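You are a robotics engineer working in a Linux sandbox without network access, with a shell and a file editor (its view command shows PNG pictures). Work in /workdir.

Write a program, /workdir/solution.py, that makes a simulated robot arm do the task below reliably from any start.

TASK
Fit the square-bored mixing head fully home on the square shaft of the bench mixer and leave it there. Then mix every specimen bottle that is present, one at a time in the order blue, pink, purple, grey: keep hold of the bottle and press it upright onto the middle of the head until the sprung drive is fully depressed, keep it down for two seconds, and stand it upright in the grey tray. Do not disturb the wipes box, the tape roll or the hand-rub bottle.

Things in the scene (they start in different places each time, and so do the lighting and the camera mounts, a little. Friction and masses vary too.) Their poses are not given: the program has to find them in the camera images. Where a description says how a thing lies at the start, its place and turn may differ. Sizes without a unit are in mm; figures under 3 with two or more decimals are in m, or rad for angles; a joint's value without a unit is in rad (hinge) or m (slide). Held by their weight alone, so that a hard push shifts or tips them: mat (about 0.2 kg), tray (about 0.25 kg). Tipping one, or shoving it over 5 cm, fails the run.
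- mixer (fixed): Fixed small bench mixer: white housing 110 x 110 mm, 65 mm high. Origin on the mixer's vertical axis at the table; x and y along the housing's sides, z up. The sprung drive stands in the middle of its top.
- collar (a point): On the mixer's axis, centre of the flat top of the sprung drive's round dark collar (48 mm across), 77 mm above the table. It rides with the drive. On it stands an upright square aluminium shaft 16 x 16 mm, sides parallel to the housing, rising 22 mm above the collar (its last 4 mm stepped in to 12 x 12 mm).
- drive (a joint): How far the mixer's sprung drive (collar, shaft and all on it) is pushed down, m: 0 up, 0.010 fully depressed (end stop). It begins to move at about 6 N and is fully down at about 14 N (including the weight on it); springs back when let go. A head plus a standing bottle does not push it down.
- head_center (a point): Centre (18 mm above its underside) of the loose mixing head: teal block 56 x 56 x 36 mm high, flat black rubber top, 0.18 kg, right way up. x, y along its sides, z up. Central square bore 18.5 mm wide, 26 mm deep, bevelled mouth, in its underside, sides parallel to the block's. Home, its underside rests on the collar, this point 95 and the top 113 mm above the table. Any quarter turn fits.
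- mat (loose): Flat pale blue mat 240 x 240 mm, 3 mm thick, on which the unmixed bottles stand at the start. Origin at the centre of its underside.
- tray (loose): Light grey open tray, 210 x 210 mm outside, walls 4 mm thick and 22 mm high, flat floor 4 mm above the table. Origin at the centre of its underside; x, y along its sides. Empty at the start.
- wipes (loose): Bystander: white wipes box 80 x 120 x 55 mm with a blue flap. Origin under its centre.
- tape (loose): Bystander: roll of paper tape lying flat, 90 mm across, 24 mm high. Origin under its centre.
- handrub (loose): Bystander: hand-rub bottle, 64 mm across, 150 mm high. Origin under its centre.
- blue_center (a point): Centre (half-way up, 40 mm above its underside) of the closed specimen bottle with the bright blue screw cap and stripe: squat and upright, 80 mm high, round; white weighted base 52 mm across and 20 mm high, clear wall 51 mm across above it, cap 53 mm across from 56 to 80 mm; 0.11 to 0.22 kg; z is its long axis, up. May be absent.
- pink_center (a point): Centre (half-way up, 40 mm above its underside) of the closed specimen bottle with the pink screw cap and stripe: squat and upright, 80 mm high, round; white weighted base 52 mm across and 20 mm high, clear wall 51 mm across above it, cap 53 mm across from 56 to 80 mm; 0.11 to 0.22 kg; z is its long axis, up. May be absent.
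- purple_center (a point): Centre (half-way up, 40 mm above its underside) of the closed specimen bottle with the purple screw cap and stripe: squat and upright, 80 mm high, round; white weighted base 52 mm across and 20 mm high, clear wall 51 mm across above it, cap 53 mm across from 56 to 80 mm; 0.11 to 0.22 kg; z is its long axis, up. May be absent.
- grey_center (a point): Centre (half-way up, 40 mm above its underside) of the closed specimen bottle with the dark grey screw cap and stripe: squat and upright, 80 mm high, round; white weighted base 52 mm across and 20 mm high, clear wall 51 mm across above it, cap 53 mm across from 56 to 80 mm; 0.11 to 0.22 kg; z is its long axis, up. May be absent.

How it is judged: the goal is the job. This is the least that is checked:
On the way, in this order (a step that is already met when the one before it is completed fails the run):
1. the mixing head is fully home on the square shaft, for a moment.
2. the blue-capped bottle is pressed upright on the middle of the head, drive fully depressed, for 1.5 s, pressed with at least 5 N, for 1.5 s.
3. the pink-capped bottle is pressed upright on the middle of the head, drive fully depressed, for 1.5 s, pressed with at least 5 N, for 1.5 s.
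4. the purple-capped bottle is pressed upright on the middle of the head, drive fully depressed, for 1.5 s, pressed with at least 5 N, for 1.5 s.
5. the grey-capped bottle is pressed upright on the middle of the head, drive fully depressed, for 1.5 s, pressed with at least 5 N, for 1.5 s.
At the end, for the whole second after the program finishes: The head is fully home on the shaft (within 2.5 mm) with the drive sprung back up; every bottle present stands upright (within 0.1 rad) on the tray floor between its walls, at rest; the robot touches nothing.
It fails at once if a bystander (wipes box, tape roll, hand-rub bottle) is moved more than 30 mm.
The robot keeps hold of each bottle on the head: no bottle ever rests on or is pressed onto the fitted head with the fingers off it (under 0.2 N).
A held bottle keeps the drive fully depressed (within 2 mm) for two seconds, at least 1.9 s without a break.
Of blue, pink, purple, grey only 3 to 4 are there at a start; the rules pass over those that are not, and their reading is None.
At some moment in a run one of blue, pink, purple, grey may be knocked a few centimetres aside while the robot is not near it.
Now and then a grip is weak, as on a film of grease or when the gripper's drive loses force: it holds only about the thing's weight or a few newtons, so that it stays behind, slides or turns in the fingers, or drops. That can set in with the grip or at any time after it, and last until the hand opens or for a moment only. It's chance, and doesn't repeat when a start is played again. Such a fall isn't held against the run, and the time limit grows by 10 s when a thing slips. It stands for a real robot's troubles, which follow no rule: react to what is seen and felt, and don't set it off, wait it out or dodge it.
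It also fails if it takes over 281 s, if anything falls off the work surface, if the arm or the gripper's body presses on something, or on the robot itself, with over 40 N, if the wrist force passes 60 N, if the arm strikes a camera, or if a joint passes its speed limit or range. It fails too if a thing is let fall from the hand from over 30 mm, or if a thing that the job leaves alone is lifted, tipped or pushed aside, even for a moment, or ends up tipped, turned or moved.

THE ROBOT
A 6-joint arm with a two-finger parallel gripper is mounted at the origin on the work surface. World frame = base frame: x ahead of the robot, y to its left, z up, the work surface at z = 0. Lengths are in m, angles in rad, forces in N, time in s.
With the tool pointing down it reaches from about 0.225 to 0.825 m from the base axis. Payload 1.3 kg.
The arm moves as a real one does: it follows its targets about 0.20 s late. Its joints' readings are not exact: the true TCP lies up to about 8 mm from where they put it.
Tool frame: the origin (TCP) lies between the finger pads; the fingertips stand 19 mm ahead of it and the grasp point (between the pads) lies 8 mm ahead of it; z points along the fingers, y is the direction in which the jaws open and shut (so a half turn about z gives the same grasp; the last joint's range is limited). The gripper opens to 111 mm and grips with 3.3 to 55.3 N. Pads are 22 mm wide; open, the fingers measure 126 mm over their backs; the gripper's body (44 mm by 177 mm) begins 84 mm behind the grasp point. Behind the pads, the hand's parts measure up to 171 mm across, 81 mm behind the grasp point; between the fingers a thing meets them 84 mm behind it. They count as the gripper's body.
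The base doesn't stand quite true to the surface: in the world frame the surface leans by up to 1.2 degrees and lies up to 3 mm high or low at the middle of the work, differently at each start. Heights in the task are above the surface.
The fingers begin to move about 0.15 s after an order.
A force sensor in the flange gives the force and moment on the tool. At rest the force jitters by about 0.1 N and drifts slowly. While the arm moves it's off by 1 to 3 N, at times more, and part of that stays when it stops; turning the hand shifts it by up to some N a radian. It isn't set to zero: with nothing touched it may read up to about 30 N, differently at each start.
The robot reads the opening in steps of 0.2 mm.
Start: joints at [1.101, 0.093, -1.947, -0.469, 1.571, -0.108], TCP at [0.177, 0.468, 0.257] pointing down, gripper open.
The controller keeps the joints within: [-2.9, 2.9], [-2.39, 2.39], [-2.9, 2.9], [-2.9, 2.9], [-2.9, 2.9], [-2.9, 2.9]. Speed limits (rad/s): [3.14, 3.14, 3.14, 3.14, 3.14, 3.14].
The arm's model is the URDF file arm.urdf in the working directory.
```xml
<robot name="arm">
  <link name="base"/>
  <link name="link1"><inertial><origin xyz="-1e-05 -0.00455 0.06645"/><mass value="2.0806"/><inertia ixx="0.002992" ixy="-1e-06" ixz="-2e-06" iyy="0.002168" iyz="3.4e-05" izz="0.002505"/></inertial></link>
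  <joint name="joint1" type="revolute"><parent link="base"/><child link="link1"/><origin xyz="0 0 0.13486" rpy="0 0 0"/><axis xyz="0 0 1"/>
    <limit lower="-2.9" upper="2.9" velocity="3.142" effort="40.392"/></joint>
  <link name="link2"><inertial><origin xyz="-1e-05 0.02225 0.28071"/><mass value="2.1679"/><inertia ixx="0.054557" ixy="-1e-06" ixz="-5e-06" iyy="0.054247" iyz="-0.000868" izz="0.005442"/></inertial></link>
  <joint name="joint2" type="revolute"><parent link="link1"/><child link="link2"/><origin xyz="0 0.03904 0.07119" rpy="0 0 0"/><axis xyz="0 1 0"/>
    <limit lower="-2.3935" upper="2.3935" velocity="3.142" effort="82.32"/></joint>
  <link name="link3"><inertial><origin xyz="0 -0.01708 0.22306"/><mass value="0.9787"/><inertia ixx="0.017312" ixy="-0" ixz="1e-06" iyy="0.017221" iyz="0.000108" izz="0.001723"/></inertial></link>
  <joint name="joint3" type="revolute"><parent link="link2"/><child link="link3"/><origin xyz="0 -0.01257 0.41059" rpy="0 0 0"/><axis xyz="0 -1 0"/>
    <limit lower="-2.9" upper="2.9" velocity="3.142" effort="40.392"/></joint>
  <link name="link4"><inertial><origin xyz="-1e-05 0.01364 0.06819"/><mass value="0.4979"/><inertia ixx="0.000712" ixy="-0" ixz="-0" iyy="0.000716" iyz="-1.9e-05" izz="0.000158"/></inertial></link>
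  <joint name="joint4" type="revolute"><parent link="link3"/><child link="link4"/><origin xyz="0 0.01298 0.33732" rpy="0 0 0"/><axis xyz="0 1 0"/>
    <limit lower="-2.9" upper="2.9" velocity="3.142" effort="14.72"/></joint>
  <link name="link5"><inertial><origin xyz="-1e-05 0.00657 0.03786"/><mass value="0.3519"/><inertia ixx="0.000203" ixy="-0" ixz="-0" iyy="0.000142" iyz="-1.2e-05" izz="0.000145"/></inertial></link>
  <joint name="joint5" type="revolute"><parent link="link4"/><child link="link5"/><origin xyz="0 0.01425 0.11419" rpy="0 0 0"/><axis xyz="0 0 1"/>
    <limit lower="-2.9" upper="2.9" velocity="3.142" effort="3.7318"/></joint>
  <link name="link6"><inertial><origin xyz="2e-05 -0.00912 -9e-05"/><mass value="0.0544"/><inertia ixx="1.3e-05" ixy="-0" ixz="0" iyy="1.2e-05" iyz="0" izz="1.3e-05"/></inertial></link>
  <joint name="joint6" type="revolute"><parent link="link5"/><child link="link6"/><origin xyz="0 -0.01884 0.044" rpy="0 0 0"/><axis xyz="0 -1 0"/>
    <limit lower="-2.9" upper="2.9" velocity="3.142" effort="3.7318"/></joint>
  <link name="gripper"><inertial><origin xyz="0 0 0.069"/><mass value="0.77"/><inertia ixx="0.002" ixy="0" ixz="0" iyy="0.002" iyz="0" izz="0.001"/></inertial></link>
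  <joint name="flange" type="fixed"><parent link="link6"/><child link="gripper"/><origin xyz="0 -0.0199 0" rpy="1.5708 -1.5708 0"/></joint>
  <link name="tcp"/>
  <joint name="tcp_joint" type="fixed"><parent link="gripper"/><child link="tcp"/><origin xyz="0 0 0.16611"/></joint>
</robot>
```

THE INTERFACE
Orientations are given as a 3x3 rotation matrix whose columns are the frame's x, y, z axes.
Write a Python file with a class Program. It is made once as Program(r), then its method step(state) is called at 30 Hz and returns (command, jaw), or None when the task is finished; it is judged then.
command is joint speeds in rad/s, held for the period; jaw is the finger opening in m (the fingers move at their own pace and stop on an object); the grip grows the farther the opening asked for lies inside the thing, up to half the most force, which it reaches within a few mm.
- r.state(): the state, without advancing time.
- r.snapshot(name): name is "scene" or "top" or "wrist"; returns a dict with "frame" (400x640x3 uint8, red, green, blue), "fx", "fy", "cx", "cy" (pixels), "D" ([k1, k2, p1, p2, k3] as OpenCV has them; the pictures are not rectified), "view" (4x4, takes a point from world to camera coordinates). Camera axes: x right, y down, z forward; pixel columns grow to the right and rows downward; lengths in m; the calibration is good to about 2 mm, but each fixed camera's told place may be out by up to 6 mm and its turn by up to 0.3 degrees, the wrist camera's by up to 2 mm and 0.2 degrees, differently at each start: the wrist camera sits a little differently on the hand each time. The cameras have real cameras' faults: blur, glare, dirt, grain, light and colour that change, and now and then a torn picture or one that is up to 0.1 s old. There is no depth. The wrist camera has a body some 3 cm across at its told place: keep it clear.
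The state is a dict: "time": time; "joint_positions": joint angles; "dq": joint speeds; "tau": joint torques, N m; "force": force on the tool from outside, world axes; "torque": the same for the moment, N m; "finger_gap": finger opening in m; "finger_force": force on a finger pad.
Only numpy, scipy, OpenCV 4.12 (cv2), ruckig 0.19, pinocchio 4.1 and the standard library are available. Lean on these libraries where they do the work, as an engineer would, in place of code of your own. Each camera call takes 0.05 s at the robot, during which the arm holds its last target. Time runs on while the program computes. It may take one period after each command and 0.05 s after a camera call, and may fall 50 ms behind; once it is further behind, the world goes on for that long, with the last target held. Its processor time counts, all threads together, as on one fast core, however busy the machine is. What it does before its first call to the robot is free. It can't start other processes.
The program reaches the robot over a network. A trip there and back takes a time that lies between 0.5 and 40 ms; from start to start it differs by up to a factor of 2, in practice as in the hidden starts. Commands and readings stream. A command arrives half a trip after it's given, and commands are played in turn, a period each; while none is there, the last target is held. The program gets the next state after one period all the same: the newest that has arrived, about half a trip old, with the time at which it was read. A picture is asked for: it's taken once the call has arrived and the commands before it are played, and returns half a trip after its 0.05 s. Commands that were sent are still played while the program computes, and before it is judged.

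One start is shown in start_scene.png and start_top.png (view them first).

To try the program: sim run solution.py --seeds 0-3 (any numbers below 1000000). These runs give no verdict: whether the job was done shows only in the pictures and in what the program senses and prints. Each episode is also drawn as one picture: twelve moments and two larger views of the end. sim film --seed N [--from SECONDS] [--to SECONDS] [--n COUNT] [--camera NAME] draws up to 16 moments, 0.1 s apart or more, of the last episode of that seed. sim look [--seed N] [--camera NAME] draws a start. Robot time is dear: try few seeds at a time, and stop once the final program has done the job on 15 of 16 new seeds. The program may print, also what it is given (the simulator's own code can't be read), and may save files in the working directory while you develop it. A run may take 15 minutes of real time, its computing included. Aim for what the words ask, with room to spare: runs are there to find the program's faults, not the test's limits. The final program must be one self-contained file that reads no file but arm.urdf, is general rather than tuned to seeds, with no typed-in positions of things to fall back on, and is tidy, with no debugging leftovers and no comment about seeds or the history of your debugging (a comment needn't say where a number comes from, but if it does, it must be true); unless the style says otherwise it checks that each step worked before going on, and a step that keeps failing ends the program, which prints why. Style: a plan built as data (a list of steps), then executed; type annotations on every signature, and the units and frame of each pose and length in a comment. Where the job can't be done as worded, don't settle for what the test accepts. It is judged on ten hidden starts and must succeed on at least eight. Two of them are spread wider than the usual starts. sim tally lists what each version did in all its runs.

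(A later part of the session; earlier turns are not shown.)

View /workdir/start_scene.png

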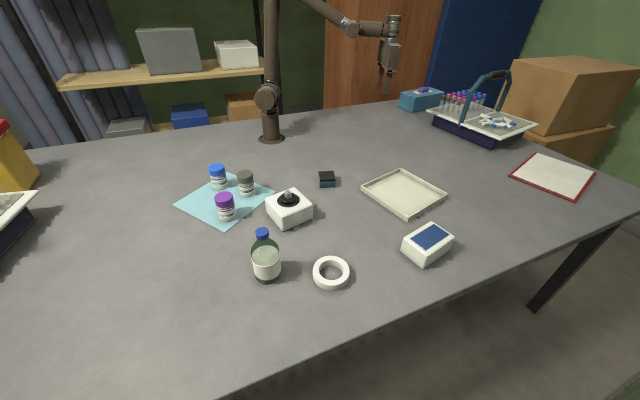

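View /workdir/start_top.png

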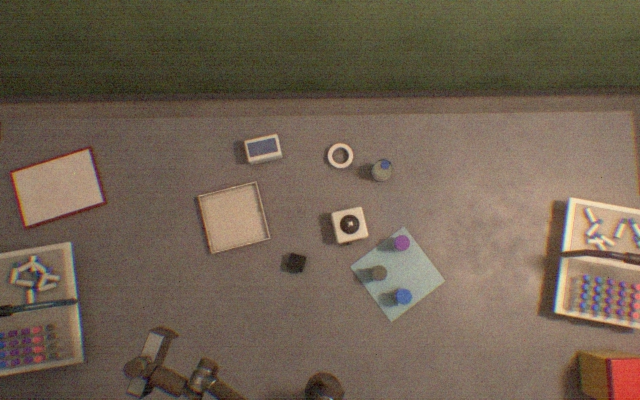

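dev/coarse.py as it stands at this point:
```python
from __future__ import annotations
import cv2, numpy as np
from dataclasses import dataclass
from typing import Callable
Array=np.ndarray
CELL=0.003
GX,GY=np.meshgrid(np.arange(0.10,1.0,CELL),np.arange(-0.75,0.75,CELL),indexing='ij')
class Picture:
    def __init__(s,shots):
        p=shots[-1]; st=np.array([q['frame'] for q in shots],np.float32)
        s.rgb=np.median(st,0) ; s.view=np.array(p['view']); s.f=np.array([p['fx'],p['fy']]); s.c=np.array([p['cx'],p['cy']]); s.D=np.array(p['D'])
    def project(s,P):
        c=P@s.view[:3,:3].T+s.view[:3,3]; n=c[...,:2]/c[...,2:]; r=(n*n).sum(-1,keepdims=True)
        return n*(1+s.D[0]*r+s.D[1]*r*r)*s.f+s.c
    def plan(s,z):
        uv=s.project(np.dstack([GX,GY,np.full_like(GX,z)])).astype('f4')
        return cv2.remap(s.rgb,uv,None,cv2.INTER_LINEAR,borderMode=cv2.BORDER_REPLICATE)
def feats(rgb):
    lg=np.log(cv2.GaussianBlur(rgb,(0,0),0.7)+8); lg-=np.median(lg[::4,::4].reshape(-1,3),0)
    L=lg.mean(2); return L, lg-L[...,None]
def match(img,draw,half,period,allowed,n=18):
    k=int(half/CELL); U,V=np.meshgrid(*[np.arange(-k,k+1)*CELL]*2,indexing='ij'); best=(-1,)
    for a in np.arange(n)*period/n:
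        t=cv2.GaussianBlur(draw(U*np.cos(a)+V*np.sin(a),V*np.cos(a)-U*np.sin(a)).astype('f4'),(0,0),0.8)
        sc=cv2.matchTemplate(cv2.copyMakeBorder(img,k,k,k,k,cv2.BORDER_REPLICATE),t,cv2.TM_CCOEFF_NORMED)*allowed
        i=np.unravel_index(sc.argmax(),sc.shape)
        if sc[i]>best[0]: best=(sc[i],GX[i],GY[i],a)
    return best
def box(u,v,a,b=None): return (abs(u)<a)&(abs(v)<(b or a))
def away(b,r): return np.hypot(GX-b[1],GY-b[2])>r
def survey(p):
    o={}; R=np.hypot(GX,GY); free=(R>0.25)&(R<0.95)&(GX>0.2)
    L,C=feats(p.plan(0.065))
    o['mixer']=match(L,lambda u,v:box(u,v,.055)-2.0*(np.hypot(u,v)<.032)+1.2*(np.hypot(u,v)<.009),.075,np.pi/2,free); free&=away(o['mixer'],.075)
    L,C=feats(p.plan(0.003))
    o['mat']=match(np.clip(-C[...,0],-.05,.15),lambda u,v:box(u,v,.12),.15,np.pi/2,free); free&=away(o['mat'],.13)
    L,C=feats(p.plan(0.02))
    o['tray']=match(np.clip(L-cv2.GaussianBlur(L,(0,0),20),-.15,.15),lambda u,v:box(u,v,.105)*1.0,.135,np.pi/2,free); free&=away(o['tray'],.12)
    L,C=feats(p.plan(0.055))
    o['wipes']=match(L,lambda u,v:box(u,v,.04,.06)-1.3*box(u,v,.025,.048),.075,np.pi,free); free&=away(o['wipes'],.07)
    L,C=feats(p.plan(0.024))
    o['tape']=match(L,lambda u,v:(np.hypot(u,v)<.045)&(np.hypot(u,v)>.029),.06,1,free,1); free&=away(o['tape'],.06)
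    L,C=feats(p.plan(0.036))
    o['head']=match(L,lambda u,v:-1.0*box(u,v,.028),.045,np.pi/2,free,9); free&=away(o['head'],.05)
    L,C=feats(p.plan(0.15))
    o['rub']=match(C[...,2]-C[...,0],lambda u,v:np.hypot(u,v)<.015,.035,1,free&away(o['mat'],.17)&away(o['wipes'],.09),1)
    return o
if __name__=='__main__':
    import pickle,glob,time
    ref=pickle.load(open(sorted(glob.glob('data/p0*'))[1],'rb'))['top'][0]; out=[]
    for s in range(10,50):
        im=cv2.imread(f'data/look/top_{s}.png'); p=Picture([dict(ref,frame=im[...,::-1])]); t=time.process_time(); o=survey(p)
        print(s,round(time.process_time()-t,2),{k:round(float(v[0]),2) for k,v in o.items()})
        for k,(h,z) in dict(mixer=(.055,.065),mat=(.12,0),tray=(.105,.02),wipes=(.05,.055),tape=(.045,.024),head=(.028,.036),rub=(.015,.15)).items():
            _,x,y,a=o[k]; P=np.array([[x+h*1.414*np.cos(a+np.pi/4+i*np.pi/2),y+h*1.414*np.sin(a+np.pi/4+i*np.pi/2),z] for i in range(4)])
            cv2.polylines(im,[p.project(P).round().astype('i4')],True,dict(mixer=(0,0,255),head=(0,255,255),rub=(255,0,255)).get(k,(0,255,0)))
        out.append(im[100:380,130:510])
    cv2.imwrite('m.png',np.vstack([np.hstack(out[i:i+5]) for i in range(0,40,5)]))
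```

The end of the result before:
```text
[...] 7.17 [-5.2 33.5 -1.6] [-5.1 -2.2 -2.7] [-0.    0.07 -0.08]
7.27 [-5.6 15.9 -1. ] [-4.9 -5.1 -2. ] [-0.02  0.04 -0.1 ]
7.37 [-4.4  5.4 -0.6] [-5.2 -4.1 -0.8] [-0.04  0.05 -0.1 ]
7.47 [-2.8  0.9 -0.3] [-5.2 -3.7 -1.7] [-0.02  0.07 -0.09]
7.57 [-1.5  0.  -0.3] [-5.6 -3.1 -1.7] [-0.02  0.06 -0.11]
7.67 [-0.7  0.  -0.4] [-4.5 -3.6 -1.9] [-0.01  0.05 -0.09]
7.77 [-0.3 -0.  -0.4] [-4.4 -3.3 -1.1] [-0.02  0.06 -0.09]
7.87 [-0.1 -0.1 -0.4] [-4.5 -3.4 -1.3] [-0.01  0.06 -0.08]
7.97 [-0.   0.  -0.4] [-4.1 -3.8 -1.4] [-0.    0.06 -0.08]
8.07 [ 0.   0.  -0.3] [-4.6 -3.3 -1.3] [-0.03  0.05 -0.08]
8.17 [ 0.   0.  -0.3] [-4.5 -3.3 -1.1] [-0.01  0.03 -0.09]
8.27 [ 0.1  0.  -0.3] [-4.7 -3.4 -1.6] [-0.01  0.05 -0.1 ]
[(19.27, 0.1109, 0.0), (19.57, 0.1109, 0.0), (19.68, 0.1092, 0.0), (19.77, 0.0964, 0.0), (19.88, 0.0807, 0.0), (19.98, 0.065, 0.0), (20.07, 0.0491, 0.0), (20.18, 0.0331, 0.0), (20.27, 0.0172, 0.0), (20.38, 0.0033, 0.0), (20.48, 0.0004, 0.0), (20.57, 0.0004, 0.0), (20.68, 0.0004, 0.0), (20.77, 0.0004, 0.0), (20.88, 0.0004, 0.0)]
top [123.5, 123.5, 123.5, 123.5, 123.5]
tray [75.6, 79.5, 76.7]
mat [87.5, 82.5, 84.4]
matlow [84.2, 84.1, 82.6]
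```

```bash
cd /workdir; cat > dev/p1_vision.py <<'E'
"""Fit the mixing head on the bench mixer, then mix each specimen bottle and stand it in the tray.

Units: m, rad, N, s. Positions are in the world (robot base) frame as the joint readings put it,
unless a comment names another frame. A pose is the array (x, y, z, yaw, pitch): yaw turns about
world z, then pitch about the turned y axis. A thing's pose is that of the centre of its top face;
the hand's pose is that of the TCP, with the fingers pointing down at pitch 0.
"""
from __future__ import annotations

from dataclasses import dataclass, replace
from typing import Any, Callable, Generator, Iterable

import cv2
import numpy as np
import pinocchio as pin
import ruckig
from scipy.optimize import least_squares

Array = np.ndarray
State = dict[str, Any]
Motion = Generator[Array, None, Any]  # yields one joint-speed command (rad/s) per period


class StepFailed(Exception):
    """A step's own check found that it did not work."""


# ---------------------------------------------------------------- geometry

def make_pose(x: float, y: float, z: float, yaw: float = 0.0, pitch: float = 0.0) -> Array:
    return np.array([x, y, z, yaw, pitch], float)


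def rotation(pose: Array) -> Array:
    return pin.rpy.rpyToMatrix(0.0, float(pose[4]), float(pose[3]))


def shifted(pose: Array, offset: Iterable[float]) -> Array:
    """The pose moved by an offset (m) along its own x, y and z axes (z up at pitch 0)."""
    return pose + np.r_[rotation(pose) @ np.array(offset, float), 0.0, 0.0]


def at_height(pose: Array, z: float) -> Array:
    return np.r_[pose[:2], z, pose[3:]]


def distance(a: Array, b: Array) -> float:
    """Horizontal distance (m) between two poses."""
    return float(np.hypot(*(a[:2] - b[:2])))


def wrapped(angle: float, period: float = 2 * np.pi) -> float:
    return (angle + period / 2) % period - period / 2


@dataclass(frozen=True)
class Shape:
    """A rounded rectangle about the origin of its own frame: half sides and corner radius, m."""
    half_x: float
    half_y: float
    corner: float = 0.0

    @property
    def radius(self) -> float:
        return float(np.hypot(self.half_x - self.corner, self.half_y - self.corner) + self.corner)

    def depth(self, points: Array) -> Array:
        """Signed distance (m) of points (..., 2) from the outline, negative inside."""
        d = np.abs(points) - [self.half_x - self.corner, self.half_y - self.corner]
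        return np.linalg.norm(np.maximum(d, 0), axis=-1) + np.minimum(d.max(-1), 0) - self.corner

    def outline(self, count: int = 120) -> tuple[Array, Array]:
        """Points on the outline (m) and their outward normals."""
        angles = (np.arange(count) + 0.5) * 2 * np.pi / count
        around = 1.001 * self.radius * np.c_[np.cos(angles), np.sin(angles)]
        half = np.array([self.half_x, self.half_y]) - self.corner
        core = np.clip(around, -half, half)
        normals = (around - core) / np.linalg.norm(around - core, axis=1, keepdims=True)
        return core + self.corner * normals, normals

    def turns(self, step: float) -> Array:
        """Yaws (rad) that cover every distinct way the shape can lie."""
        if self.half_x != self.half_y:
            return np.arange(0, np.pi, step)
        return np.zeros(1) if self.corner == self.half_x else np.arange(0, np.pi / 2, step)


def disc(diameter: float) -> Shape:
    return Shape(diameter / 2, diameter / 2, diameter / 2)


# Outlines seen from above, and heights above the surface; m.
HOUSING, HOUSING_HEIGHT = Shape(0.055, 0.055, 0.006), 0.065
RING = disc(0.068)  # the dark ring round the drive, flush with the housing's top
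SHAFT_HEIGHT, COLLAR_HEIGHT, DRIVE_TRAVEL = 0.099, 0.077, 0.010
HEAD, HEAD_HEIGHT = Shape(0.028, 0.028), 0.036
CAP, BOTTLE_HEIGHT = disc(0.053), 0.080
LYING_BOTTLE = Shape(0.040, 0.026)  # x runs from the base to the cap
MAT, MAT_HEIGHT = Shape(0.120, 0.120), 0.003
TRAY, TRAY_HEIGHT, TRAY_FLOOR, TRAY_WALL = Shape(0.105, 0.105), 0.022, 0.004, 0.004
WIPES, WIPES_FLAP, WIPES_HEIGHT = Shape(0.040, 0.060), Shape(0.025, 0.048), 0.055
TAPE, TAPE_HOLE, TAPE_HEIGHT = disc(0.090), disc(0.058), 0.024
HANDRUB, HANDRUB_CAP, HANDRUB_HEIGHT = disc(0.064), disc(0.030), 0.150
COLOURS = ("blue", "pink", "purple", "grey")  # in mixing order


# ---------------------------------------------------------------- vision

@dataclass(frozen=True)
class Picture:
    """A camera image (RGB) with its calibration; `frame` takes camera to world coordinates."""
    rgb: Array
    intrinsics: Array
    distortion: Array
    frame: Array

    @staticmethod
    def merge(shots: list[dict[str, Any]], level_rows: bool = False) -> Picture:
        """The median of shots from one place, which drops grain and torn frames.

        Levelling the rows removes the bands that flickering light leaves.
        """
        images = np.array([shot["frame"] for shot in shots], np.float32)
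        if level_rows:
            rows = np.median(images.mean(axis=3), axis=2)[..., None, None] + 1.0
            images *= np.median(rows) / rows
        last = shots[-1]
        intrinsics = np.array([[last["fx"], 0, last["cx"]], [0, last["fy"], last["cy"]], [0, 0, 1]])
        return Picture(np.median(images, axis=0), intrinsics, np.array(last["D"], float),
                       np.linalg.inv(last["view"]))

    def moved(self, offset: Array) -> Picture:
        """The same image with the camera's place corrected by an offset (m, world axes)."""
        frame = self.frame.copy()
        frame[:3, 3] += offset
        return replace(self, frame=frame)


class Patch:
    """A picture resampled on a square grid in the plane of a pose; rows along x, columns along y."""

    def __init__(self, picture: Picture, centre: Array, half: float, cell: float) -> None:
        self.centre, self.cell, self.count = centre, cell, round(half / cell)
        self.local = self.grid(self.count)  # m, in the centre's frame
        axes = rotation(centre)
        self.world = centre[:3] + self.local @ axes[:, :2].T
        to_world = np.c_[axes[:, 1] * cell, axes[:, 0] * cell, self.world[0, 0] - picture.frame[:3, 3]]
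        maps = cv2.initUndistortRectifyMap(
            picture.intrinsics, picture.distortion, np.linalg.inv(picture.frame[:3, :3].T @ to_world),
            np.eye(3), self.local.shape[:2], cv2.CV_32FC1)
        self.rgb = cv2.remap(picture.rgb, *maps, cv2.INTER_LINEAR, borderMode=cv2.BORDER_REPLICATE)
        self.log = np.log(cv2.GaussianBlur(self.rgb, (0, 0), 0.8) + 12.0)
        levelled = self.log - np.median(self.log[::3, ::3], axis=(0, 1))
        self.brightness = levelled.mean(axis=2)  # log ratio to the background
        self.tint = levelled - self.brightness[..., None]

    def grid(self, count: int) -> Array:
        steps = np.arange(-count, count + 1) * self.cell
        return np.dstack(np.meshgrid(steps, steps, indexing="ij"))

    def range_from(self, pose: Array, shape: Shape = disc(0.0)) -> Array:
        """Each cell's signed distance (m) from a shape at a pose."""
        return shape.depth((self.world - pose[:3]) @ rotation(pose)[:, :2])

    def mean(self, image: Array, shape: Shape, yaw: float = 0.0) -> Array:
        """The mean of an image under the shape, for the shape centred on each cell."""
        inside = (shape.depth(self.kernel_points(shape.radius, yaw)) < 0).astype(np.float32)
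        return cv2.filter2D(image, -1, inside / inside.sum())

    def kernel_points(self, half: float, yaw: float) -> Array:
        """A kernel's cells in the frame of a shape turned by yaw against the patch."""
        return self.grid(int(half / self.cell) + 2) @ rotation(make_pose(0, 0, 0, yaw))[:2, :2]

    def likeness(self, image: Array, layers: list[tuple[Shape, float]], yaw: float) -> Array:
        """Normalised correlation of an image with a drawing made of (shape, shade) layers."""
        points = self.kernel_points(layers[0][0].half_y + 0.022, yaw)
        drawing = sum(shade * np.clip(0.5 - shape.depth(points) / (2 * self.cell), 0, 1)
                      for shape, shade in layers).astype(np.float32)
        padded = cv2.copyMakeBorder(image, *[len(drawing) // 2] * 4, cv2.BORDER_REPLICATE)
        return cv2.matchTemplate(padded, drawing, cv2.TM_CCOEFF_NORMED)

    @cached_property
    def edges(self) -> Array:
        """Colour edges as vectors at twice their direction; length near 1 well above the grain."""
        dx, dy = (cv2.Sobel(self.log, cv2.CV_32F, *order, scale=1 / 8) for order in ((0, 1), (1, 0)))
        xx, xy, yy = (dx * dx).sum(axis=2), (dx * dy).sum(axis=2), (dy * dy).sum(axis=2)
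        floor = 6 * np.median(xx + yy) + 0.008 ** 2
        return np.dstack([xx - yy, 2 * xy]) / (xx + yy + floor)[..., None]

    def edge_support(self, shape: Shape, yaw: float) -> Array:
        """How much of the shape's outline (-1 to 1) runs along edges, centred on each cell."""
        depth = shape.depth(self.kernel_points(shape.radius, yaw))
        band = np.clip(1.2 - np.abs(depth) / self.cell, 0, 1)
        direction = 2 * np.arctan2(*np.gradient(depth)[::-1])
        return sum(cv2.filter2D(self.edges[..., i], -1, band * part(direction) / band.sum(),
                                borderType=cv2.BORDER_CONSTANT)
                   for i, part in enumerate((np.cos, np.sin)))

    def best(self, score: Callable[[float], Array], yaws: Iterable[float],
             allowed: Array) -> tuple[Array, float]:
        """The pose and value of the highest score over the allowed cells and the yaws."""
        found, top = self.centre, -np.inf
        for yaw in yaws:
            values = np.where(allowed, score(yaw), -np.inf)
            cell = np.unravel_index(values.argmax(), values.shape)
            if values[cell] > top:
                found, top = make_pose(*self.world[cell], self.centre[3] + yaw), float(values[cell])
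        return found, top


def edge_points(picture: Picture, shape: Shape, pose: Array, reach: float) -> Array:
    """World points, in the pose's plane, of the sharpest edges within reach (m) of the outline."""
    span = 8  # samples to either side of the outline
    patch = Patch(picture, pose, shape.radius + 2 * reach, reach / span)
    points, normals = shape.outline()
    across = np.arange(-span - 1, span + 2) * patch.cell
    cells = ((points[:, None] + across[:, None] * normals[:, None]) / patch.cell + patch.count)
    profiles = cv2.remap(np.sqrt(cv2.GaussianBlur(patch.rgb, (0, 0), 1.2) + 4.0),
                         cells[..., ::-1].astype(np.float32), None, cv2.INTER_LINEAR)
    slope = np.linalg.norm(profiles[:, 2:] - profiles[:, :-2], axis=2)
    peak = slope.argmax(axis=1)
    rows = np.flatnonzero((peak > 0) & (peak < 2 * span) & (slope.max(axis=1) > 0.03))
    before, at, after = (slope[rows, peak[rows] + i] for i in (-1, 0, 1))
    offset = (peak[rows] - span + 0.5 * (before - after) / (before - 2 * at + after - 1e-9)) * patch.cell
    return pose[:3] + (points[rows] + offset[:, None] * normals[rows]) @ rotation(pose)[:, :2].T


def outline_misses(shape: Shape, pose: Array, eye: Array, points: Array) -> Array:
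    """How far (m) the rays from the eye through the points pass from the outline at the pose."""
    axes = rotation(pose)
    origin, rays = (eye - pose[:3]) @ axes, (points - eye) @ axes
    return shape.depth(origin[:2] - rays[:, :2] * origin[2] / rays[:, 2:])


def fit_outline(picture: Picture, shape: Shape, guess: Array, spread: Array,
                reach: float) -> tuple[Array, float]:
    """Refine a pose on the picture's edges; returns it with the share of the outline that was seen.

    `spread` is the guess's uncertainty in each pose coordinate, `reach` (m) how far to look for edges.
    """
    eye, pose, tolerance = picture.frame[:3, 3], guess, reach / 5
    for shrink in (1.0, 0.7, 0.5):
        points = edge_points(picture, shape, pose, reach * shrink)

        def residuals(step: Array) -> Array:
            misses = outline_misses(shape, guess + step * spread, eye, points)
            return np.r_[misses / (tolerance * shrink), 0.3 * step]

        step = least_squares(residuals, (pose - guess) / spread, loss="cauchy", max_nfev=15).x
        pose = guess + step * spread
    seen = np.abs(outline_misses(shape, pose, eye, points)) < tolerance
    return pose, seen.sum() / len(shape.outline()[0])
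E
sed -i 's/^from typing import/from functools import cached_property\nfrom typing import/' dev/p1_vision.py
cat > dev/t1.py <<'E'
import sys; sys.path.insert(0,'dev')
from p1_vision import *
import pickle,glob,time
np.set_printoptions(precision=4,suppress=True,linewidth=170)
for f in sorted(glob.glob('data/p1_*')):
    log,pics,o=pickle.load(open(f,'rb')); obs=[]
    for tag,c,sh,st,q in pics:
        p=Picture.merge(sh); t=time.process_time()
        if tag.startswith('mixer'):
            g=make_pose(*o['mixer'][1:3],.065,o['mixer'][3]); P=Patch(p,g,.075,.001)
            b,s=P.best(lambda y:P.edge_support(RING,y),[0],P.range_from(g)<.03)
            r,qq=fit_outline(p,RING,b,np.array([.005,.005,.01,1e-6,1e-6]),.003)
            h,q2=fit_outline(p,HOUSING,r,np.array([.001,.001,.003,.1,1e-6]),.004)
            print(tag,b,round(s,2),r,round(qq,2),h,round(q2,2),round(time.process_time()-t,2)); obs.append((p,edge_points(p,RING,r,.002),r))
        if tag=='head':
            g=make_pose(*o['head'][1:3],.036,0); P=Patch(p,g,.075,.001)
            b,s=P.best(lambda y:P.edge_support(HEAD,y),HEAD.turns(.05),P.range_from(g)<.03)
            r,qq=fit_outline(p,HEAD,b,np.array([.005,.005,.01,.1,1e-6]),.003); print(tag,b,s,r,qq,time.process_time()-t)
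        if tag.startswith('mat'):
            g=make_pose(*o['mat'][1:3],.083,0); P=Patch(p,g,.16,.0015); al=P.range_from(g)<.14
            for k in range(5):
                b,s=P.best(lambda y:P.edge_support(CAP,y),[0],al); al&=P.range_from(b)>.04
                r,qq=fit_outline(p,CAP,b,np.array([.005,.005,.01,1e-6,1e-6]),.003); print(tag,b[:3],round(s,2),r[:3],round(qq,2),P.rgb[P.range_from(r)<.02].mean(0).round())
    def res(v): return np.concatenate([outline_misses(disc(v[3]),make_pose(*v[:3]),p.frame[:3,3]+p.frame[:3,:2]@v[4:6],pts+p.frame[:3,:2]@v[4:6]) for p,pts,r in obs])/3e-4
    R=least_squares(res,np.r_[obs[0][2][:3],.068,0,0],loss='cauchy',x_scale=1e-3); print(R.x,np.median(abs(R.fun))*.3)
E
python3 dev/t1.py
cat > dev/t2.py <<'E'
import sys; sys.path.insert(0,'dev')
from p1_vision import *
import pickle,glob,time
np.set_printoptions(precision=2,suppress=True,linewidth=200)
ref=pickle.load(open(sorted(glob.glob('data/p0*'))[1],'rb'))['top'][0]
for s in range(10,50):
    im=cv2.imread(f'data/look/top_{s}.png'); p=Picture.merge([dict(ref,frame=im[...,::-1])],True)
    P=Patch(p,make_pose(.5,0,.003),.66,.003); R=P.range_from(make_pose(0,0,0)); free=(R>.3)&(R<.9)&(P.world[...,0]>.15)
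    mat,sm=P.best(lambda y:P.likeness(np.clip(-P.tint[...,0],-.05,.15),[(MAT,1)],y),MAT.turns(.09),free)
    P=Patch(p,make_pose(.5,0,.022),.66,.003)
    tray,st=P.best(lambda y:P.edge_support(TRAY,y),TRAY.turns(.06),free&(P.range_from(mat,MAT)>.08))
    P=Patch(p,make_pose(.5,0,.083),.66,.003); al=P.range_from(mat,MAT)<-.005; E=P.edge_support(CAP,0); T=P.mean(P.tint,disc(.036)); B=P.mean(P.brightness,disc(.036)); out=[]
    for k in range(5):
        b,sc=P.best(lambda y:E,[0],al); al&=P.range_from(b)>.05; i=np.unravel_index(P.range_from(b).argmin(),E.shape)
        out.append(f"[{sc:.2f} rg{T[i][0]-T[i][1]:+.2f} bg{T[i][2]-T[i][1]:+.2f} L{B[i]:+.2f}]")
    print(s,f"{sm:.2f} {st:.2f}",tray[:2],*out)
E
python3 dev/t2.py
```

```text
mat [0.571  0.1995 0.083 ] 0.94 [0.5702 0.2    0.0814] 0.73 [248. 164. 255.]
mat [0.4465 0.1815 0.083 ] 0.89 [0.4469 0.1804 0.0802] 0.81 [143. 230. 255.]
mat [0.4885 0.261  0.083 ] 0.54 [0.4842 0.2612 0.0726] 0.55 [255. 247. 255.]
mat [0.526  0.2265 0.083 ] 0.53 [0.5236 0.2265 0.0744] 0.38 [152. 186. 201.]
mat [0.571  0.1455 0.083 ] 0.42 [0.5725 0.1489 0.0906] 0.32 [245. 253. 254.]
matlow [0.571  0.1995 0.083 ] 0.96 [0.5703 0.2    0.0872] 0.85 [219. 144. 255.]
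matlow [0.445 0.18  0.083] 0.91 [0.4469 0.1804 0.0838] 0.86 [144. 235. 255.]
matlow [0.4855 0.2595 0.083 ] 0.47 [0.4848 0.2611 0.0805] 0.57 [255. 252. 255.]
matlow [0.46  0.132 0.083] 0.47 [0.4592 0.1318 0.0783] 0.3 [255. 255. 255.]
matlow [0.5695 0.1485 0.083 ] 0.4 [0.571  0.1427 0.0708] 0.25 [248. 253. 253.]
mixer [0.6495 0.0522 0.065  0.4363 0.    ] 1.0 [ 0.6505  0.0526  0.069   0.4363 -0.    ] 1.0 [ 0.6548  0.055   0.0755  0.4293 -0.    ] 0.4 0.13
mixerlow [0.6482 0.0527 0.065  0.4363 0.    ] 0.99 [ 0.6503  0.0525  0.0709  0.4363 -0.    ] 1.0 [ 0.6514  0.0533  0.0727  0.4302 -0.    ] 0.33 0.13
mixerlow90 [0.6538 0.0476 0.065  0.4363 0.    ] 0.99 [ 0.6535  0.0497  0.0718  0.4363 -0.    ] 1.0 [ 0.6537  0.0509  0.0681  0.4226 -0.    ] 0.59 0.14
head [ 0.525 -0.045  0.036  0.75   0.   ] 0.9468279480934143 [ 0.5268 -0.0436  0.0451  0.7452  0.    ] 0.975 0.20004109999999997
[0.6536 0.0528 0.0806 0.0652 0.0003 0.    ] 0.08625774962877848
mat [ 0.574 -0.129  0.083] 0.92 [ 0.5743 -0.1272  0.0762] 0.73 [195.  91. 116.]
mat [ 0.5155 -0.2955  0.083 ] 0.9 [ 0.5134 -0.2973  0.08  ] 0.73 [ 44.  81. 163.]
mat [ 0.5365 -0.21    0.083 ] 0.85 [ 0.5383 -0.2109  0.0841] 0.73 [79. 87. 87.]
mat [ 0.637 -0.216  0.083] 0.57 [ 0.6374 -0.2153  0.0805] 0.57 [ 94.  60. 136.]
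mat [ 0.586  -0.2535  0.083 ] 0.42 [ 0.5872 -0.252   0.0925] 0.44 [61. 83. 94.]
matlow [ 0.514 -0.297  0.083] 0.88 [ 0.5138 -0.2964  0.0846] 0.78 [ 37.  73. 150.]
matlow [ 0.574 -0.129  0.083] 0.88 [ 0.5737 -0.1283  0.0835] 0.52 [187.  88. 112.]
matlow [ 0.5365 -0.21    0.083 ] 0.84 [ 0.5377 -0.2105  0.0852] 0.71 [77. 85. 84.]
matlow [ 0.637 -0.216  0.083] 0.54 [ 0.6368 -0.214   0.0746] 0.57 [ 80.  49. 119.]
matlow [ 0.5305 -0.159   0.083 ] 0.34 [ 0.5284 -0.1552  0.0733] 0.45 [135. 167. 184.]
mixer [0.7142 0.0549 0.065  1.3963 0.    ] 0.98 [ 0.7143  0.0544  0.0683  1.3963 -0.    ] 1.0 [0.7149 0.0542 0.0625 1.3699 0.    ] 0.81 0.12
mixerlow [0.7133 0.0551 0.065  1.3963 0.    ] 0.97 [ 0.7139  0.0544  0.069   1.3963 -0.    ] 1.0 [0.714  0.0544 0.0624 1.3674 0.    ] 0.92 0.12
mixerlow90 [0.7122 0.0491 0.065  1.3963 0.    ] 0.99 [0.7123 0.0502 0.0689 1.3963 0.    ] 1.0 [ 0.7121  0.0496  0.0622  1.3687 -0.    ] 0.9 0.13
head [0.571 0.074 0.036 1.    0.   ] 0.9444510340690613 [0.571  0.0728 0.0421 1.0126 0.    ] 0.9833333333333333 0.1901746900000001
[0.715  0.0518 0.0752 0.0662 0.002  0.0002] 0.0782633210533179
10 0.84 0.88 [ 0.54 -0.28] [0.89 rg-0.02 bg-0.01 L-0.37] [0.82 rg-0.34 bg+0.49 L-0.09] [0.76 rg+0.33 bg+0.56 L-0.07] [0.66 rg-0.16 bg+0.07 L-0.30] [0.43 rg-0.16 bg+0.06 L-0.28]
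11 0.69 0.70 [ 0.46 -0.36] [0.91 rg-0.28 bg+0.44 L-0.20] [0.86 rg+0.28 bg+0.45 L-0.09] [0.82 rg+0.30 bg+0.14 L-0.08] [0.76 rg-0.01 bg-0.01 L-0.27] [0.67 rg-0.10 bg+0.06 L-0.24]
12 0.65 0.84 [0.43 0.46] [0.84 rg+0.54 bg+0.18 L+0.19] [0.81 rg-0.26 bg+0.47 L+0.05] [0.72 rg+0.32 bg+0.56 L-0.01] [0.59 rg-0.14 bg+0.12 L-0.29] [0.54 rg-0.14 bg+0.10 L-0.36]
13 0.73 0.71 [0.4  0.43] [0.78 rg+0.29 bg+0.49 L-0.15] [0.77 rg-0.29 bg+0.47 L-0.23] [0.74 rg+0.55 bg+0.16 L-0.02] [0.47 rg-0.14 bg+0.09 L-0.20] [0.23 rg-0.15 bg+0.07 L-0.00]
14 0.73 0.85 [0.6  0.25] [0.88 rg+0.53 bg+0.18 L+0.06] [0.79 rg+0.30 bg+0.55 L-0.12] [0.77 rg-0.35 bg+0.49 L-0.13] [0.73 rg-0.04 bg+0.01 L-0.23] [0.57 rg-0.17 bg+0.08 L-0.19]
15 0.73 0.85 [ 0.42 -0.35] [0.89 rg+0.56 bg+0.19 L-0.02] [0.81 rg-0.29 bg+0.50 L-0.10] [0.75 rg+0.30 bg+0.54 L-0.12] [0.61 rg-0.16 bg+0.10 L-0.22] [0.39 rg-0.15 bg+0.10 L+0.13]
16 0.69 0.80 [0.38 0.23] [0.85 rg+0.58 bg+0.19 L+0.13] [0.76 rg+0.32 bg+0.55 L-0.03] [0.75 rg-0.27 bg+0.48 L+0.03] [0.64 rg-0.01 bg+0.01 L-0.11] [0.52 rg-0.13 bg+0.09 L-0.21]
17 0.87 0.78 [ 0.35 -0.37] [0.84 rg-0.33 bg+0.50 L-0.08] [0.81 rg+0.28 bg+0.52 L-0.03] [0.73 rg-0.03 bg-0.00 L-0.11] [0.69 rg-0.15 bg+0.08 L-0.30] [0.60 rg-0.17 bg+0.07 L-0.27]
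18 0.70 0.88 [0.61 0.36] [0.84 rg+0.33 bg+0.56 L+0.06] [0.79 rg-0.31 bg+0.44 L+0.03] [0.78 rg-0.00 bg-0.01 L-0.10] [0.69 rg+0.35 bg+0.20 L+0.10] [0.60 rg-0.15 bg+0.08 L-0.12]
19 0.70 0.88 [0.5  0.43] [0.86 rg+0.56 bg+0.18 L+0.15] [0.85 rg-0.31 bg+0.51 L-0.03] [0.77 rg+0.31 bg+0.56 L+0.03] [0.74 rg-0.01 bg+0.00 L-0.06] [0.65 rg-0.14 bg+0.09 L-0.21]
20 0.74 0.79 [0.45 0.42] [0.86 rg+0.55 bg+0.18 L+0.11] [0.85 rg-0.39 bg+0.51 L-0.05] [0.79 rg+0.29 bg+0.54 L-0.02] [0.73 rg-0.16 bg+0.08 L-0.30] [0.64 rg-0.17 bg+0.07 L-0.29]
21 0.66 0.82 [ 0.4  -0.33] [0.87 rg+0.55 bg+0.18 L+0.08] [0.78 rg+0.31 bg+0.55 L-0.09] [0.76 rg-0.34 bg+0.51 L-0.13] [0.74 rg-0.01 bg-0.01 L-0.24] [0.50 rg-0.11 bg+0.06 L-0.31]
22 0.70 0.82 [0.49 0.28] [0.79 rg+0.23 bg+0.11 L+0.10] [0.75 rg-0.24 bg+0.36 L-0.07] [0.67 rg+0.06 bg+0.26 L-0.03] [0.58 rg-0.04 bg-0.01 L-0.22] [0.52 rg-0.18 bg+0.06 L+0.20]
23 0.85 0.82 [ 0.54 -0.31] [0.84 rg+0.31 bg+0.55 L-0.11] [0.83 rg-0.01 bg-0.02 L-0.26] [0.74 rg-0.33 bg+0.51 L-0.12] [0.53 rg-0.17 bg+0.09 L-0.17] [0.48 rg-0.17 bg+0.09 L-0.18]
24 0.67 0.85 [0.47 0.23] [0.89 rg-0.39 bg+0.52 L-0.17] [0.86 rg+0.60 bg+0.18 L+0.00] [0.81 rg+0.36 bg+0.59 L-0.18] [0.75 rg-0.03 bg-0.03 L-0.44] [0.59 rg-0.03 bg-0.00 L-0.44]
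25 0.74 0.81 [ 0.55 -0.31] [0.85 rg+0.57 bg+0.17 L+0.03] [0.80 rg-0.28 bg+0.47 L-0.17] [0.78 rg+0.26 bg+0.47 L-0.11] [0.40 rg-0.14 bg+0.08 L-0.17] [0.39 rg-0.14 bg+0.08 L+0.20]
26 0.72 0.84 [ 0.59 -0.33] [0.89 rg+0.58 bg+0.17 L+0.07] [0.84 rg+0.31 bg+0.53 L-0.28] [0.84 rg-0.38 bg+0.51 L-0.12] [0.76 rg-0.03 bg-0.04 L-0.30] [0.58 rg-0.09 bg+0.04 L-0.31]
27 0.83 0.91 [0.58 0.26] [0.84 rg-0.38 bg+0.49 L-0.04] [0.80 rg+0.34 bg+0.56 L-0.03] [0.76 rg-0.03 bg-0.06 L-0.17] [0.49 rg-0.19 bg+0.05 L+0.23] [0.49 rg-0.19 bg+0.06 L-0.09]
28 0.67 0.85 [ 0.52 -0.39] [0.87 rg+0.57 bg+0.18 L+0.00] [0.85 rg-0.34 bg+0.49 L-0.16] [0.83 rg-0.01 bg-0.01 L-0.28] [0.82 rg+0.33 bg+0.55 L-0.16] [0.55 rg-0.15 bg+0.09 L-0.24]
29 0.68 0.86 [ 0.37 -0.41] [0.88 rg+0.57 bg+0.16 L+0.08] [0.85 rg-0.33 bg+0.48 L-0.08] [0.77 rg+0.30 bg+0.53 L-0.08] [0.64 rg-0.15 bg+0.08 L-0.32] [0.53 rg-0.02 bg-0.05 L-0.27]
30 0.66 0.85 [ 0.59 -0.26] [0.88 rg+0.60 bg+0.19 L+0.03] [0.85 rg+0.35 bg+0.58 L-0.13] [0.64 rg+0.01 bg-0.01 L-0.30] [0.64 rg-0.16 bg+0.10 L-0.26] [0.43 rg-0.16 bg+0.09 L-0.22]
31 0.71 0.77 [0.59 0.34] [0.79 rg+0.57 bg+0.15 L+0.12] [0.78 rg-0.39 bg+0.48 L-0.07] [0.74 rg+0.29 bg+0.51 L-0.04] [0.67 rg-0.05 bg-0.04 L-0.17] [0.60 rg-0.17 bg+0.05 L-0.27]
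32 0.68 0.84 [0.4  0.24] [0.90 rg+0.53 bg+0.14 L-0.09] [0.86 rg-0.33 bg+0.45 L-0.30] [0.85 rg+0.27 bg+0.45 L-0.19] [0.74 rg-0.02 bg-0.04 L-0.35] [0.61 rg-0.05 bg+0.02 L-0.41]
33 0.66 0.84 [0.5  0.33] [0.89 rg+0.33 bg+0.58 L-0.01] [0.89 rg-0.31 bg+0.50 L-0.07] [0.86 rg+0.57 bg+0.19 L+0.12] [0.77 rg-0.01 bg-0.01 L-0.16] [0.65 rg-0.16 bg+0.10 L-0.14]
34 0.78 0.83 [ 0.42 -0.3 ] [0.87 rg+0.55 bg+0.16 L-0.05] [0.82 rg-0.03 bg-0.02 L-0.26] [0.78 rg-0.31 bg+0.48 L-0.10] [0.45 rg-0.08 bg+0.01 L-0.32] [0.36 rg-0.17 bg+0.07 L-0.19]
35 0.64 0.69 [0.39 0.37] [0.87 rg+0.57 bg+0.19 L+0.15] [0.85 rg+0.33 bg+0.58 L+0.01] [0.84 rg-0.33 bg+0.50 L-0.01] [0.59 rg-0.14 bg+0.08 L-0.19] [0.56 rg-0.04 bg-0.01 L-0.17]
36 0.64 0.89 [ 0.58 -0.27] [0.88 rg+0.55 bg+0.16 L+0.16] [0.84 rg-0.28 bg+0.48 L-0.01] [0.73 rg+0.00 bg-0.01 L-0.15] [0.73 rg+0.30 bg+0.50 L+0.01] [0.53 rg-0.13 bg+0.09 L-0.06]
37 0.65 0.84 [0.4  0.24] [0.87 rg+0.55 bg+0.16 L-0.03] [0.86 rg+0.31 bg+0.53 L-0.13] [0.85 rg-0.31 bg+0.48 L-0.13] [0.79 rg-0.01 bg-0.04 L-0.35] [0.52 rg-0.14 bg+0.07 L-0.27]
38 0.69 0.88 [ 0.6  -0.35] [0.89 rg+0.58 bg+0.17 L+0.05] [0.85 rg+0.29 bg+0.50 L-0.11] [0.76 rg-0.28 bg+0.46 L-0.10] [0.75 rg-0.01 bg-0.03 L-0.24] [0.46 rg-0.03 bg-0.00 L-0.33]
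39 0.64 0.87 [0.42 0.2 ] [0.84 rg+0.52 bg+0.17 L+0.20] [0.78 rg+0.22 bg+0.41 L+0.10] [0.76 rg-0.23 bg+0.41 L-0.03] [0.72 rg-0.09 bg+0.08 L-0.37] [0.66 rg-0.10 bg+0.09 L-0.19]
40 0.79 0.86 [0.52 0.36] [0.85 rg+0.33 bg+0.56 L-0.22] [0.84 rg-0.29 bg+0.49 L-0.19] [0.76 rg-0.01 bg-0.01 L-0.39] [0.59 rg-0.16 bg+0.10 L-0.25] [0.52 rg-0.06 bg+0.01 L-0.39]
41 0.68 0.79 [ 0.41 -0.18] [0.91 rg+0.48 bg+0.13 L+0.03] [0.88 rg+0.24 bg+0.42 L-0.14] [0.86 rg-0.29 bg+0.42 L-0.19] [0.65 rg-0.14 bg+0.07 L-0.26] [0.60 rg-0.02 bg-0.02 L-0.23]
42 0.75 0.84 [ 0.36 -0.33] [0.86 rg+0.56 bg+0.16 L+0.00] [0.85 rg-0.31 bg+0.48 L-0.19] [0.82 rg+0.28 bg+0.47 L-0.13] [0.37 rg-0.13 bg+0.08 L-0.22] [0.33 rg-0.14 bg+0.07 L+0.11]
43 0.72 0.87 [ 0.41 -0.26] [0.91 rg+0.54 bg+0.18 L+0.16] [0.83 rg-0.35 bg+0.52 L+0.03] [0.77 rg+0.24 bg+0.49 L-0.04] [0.72 rg-0.03 bg+0.01 L-0.12] [0.59 rg-0.16 bg+0.07 L-0.24]
44 0.70 0.81 [ 0.44 -0.25] [0.87 rg+0.55 bg+0.17 L+0.02] [0.82 rg+0.28 bg+0.49 L-0.04] [0.81 rg-0.32 bg+0.49 L-0.05] [0.69 rg-0.01 bg-0.01 L-0.21] [0.49 rg-0.15 bg+0.08 L-0.17]
45 0.68 0.83 [ 0.57 -0.38] [0.89 rg+0.01 bg-0.02 L-0.45] [0.87 rg+0.61 bg+0.19 L-0.18] [0.84 rg-0.36 bg+0.54 L-0.18] [0.80 rg+0.35 bg+0.59 L-0.06] [0.55 rg-0.14 bg+0.08 L-0.15]
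46 0.79 0.82 [ 0.59 -0.24] [0.91 rg-0.37 bg+0.49 L-0.31] [0.87 rg+0.55 bg+0.17 L+0.02] [0.84 rg+0.30 bg+0.55 L-0.07] [0.53 rg-0.19 bg+0.07 L-0.27] [0.51 rg-0.18 bg+0.06 L-0.25]
47 0.66 0.82 [ 0.58 -0.32] [0.89 rg+0.55 bg+0.17 L+0.15] [0.83 rg-0.30 bg+0.47 L-0.04] [0.80 rg+0.29 bg+0.52 L-0.01] [0.77 rg-0.03 bg-0.01 L-0.20] [0.56 rg-0.13 bg+0.08 L-0.17]
48 0.72 0.87 [ 0.42 -0.23] [0.86 rg+0.49 bg+0.16 L+0.18] [0.81 rg+0.27 bg+0.52 L+0.03] [0.80 rg-0.32 bg+0.49 L-0.02] [0.56 rg-0.14 bg+0.07 L-0.27] [0.56 rg-0.04 bg-0.02 L-0.14]
49 0.66 0.84 [ 0.47 -0.43] [0.89 rg+0.61 bg+0.18 L+0.18] [0.84 rg-0.32 bg+0.50 L-0.04] [0.80 rg+0.38 bg+0.59 L+0.00] [0.74 rg+0.00 bg-0.03 L-0.17] [0.48 rg-0.12 bg+0.07 L-0.17]
```

```bash
cd /workdir; cat > dev/t3.py <<'E'
import pickle,glob,cv2,numpy as np
fs=sorted(glob.glob('data/p1_*')); A=dict((p[0],p[2]) for p in pickle.load(open(fs[0],'rb'))[1]); B=dict((p[0],p[2]) for p in pickle.load(open(fs[1],'rb'))[1])
def z(sh,y,x,g=1): return cv2.resize((255*(np.median([s['frame'] for s in sh],0)/255)**g).astype('u1')[y:y+190,x:x+300,::-1],None,fx=3,fy=3,interpolation=cv2.INTER_CUBIC)
cv2.imwrite('m.png',np.vstack([np.hstack([z(A['matlow'],50,160),z(B['matlow'],60,60,.7)]),np.hstack([z(B['mixerlow'],60,130,.6),z(B['head'],40,130,.5)])]))
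E
python3 dev/t3.py
```

View /workdir/m.png

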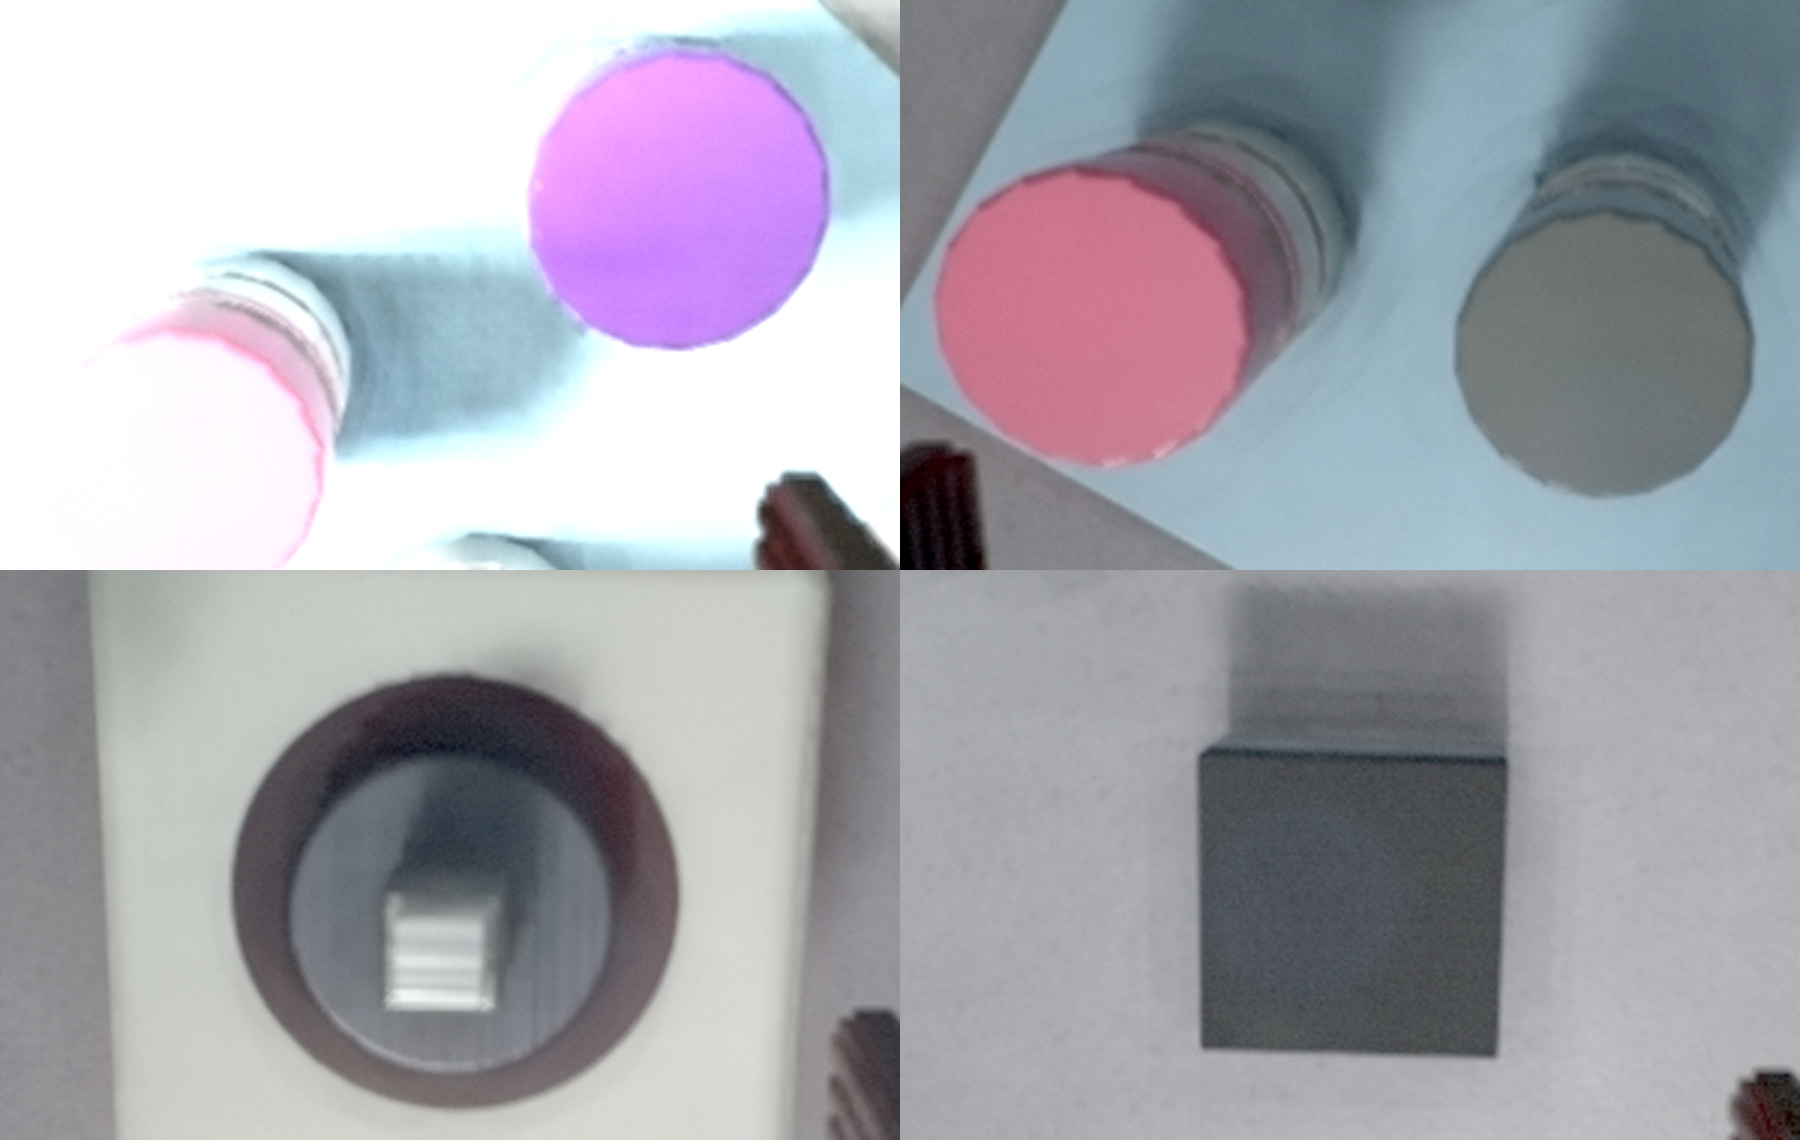

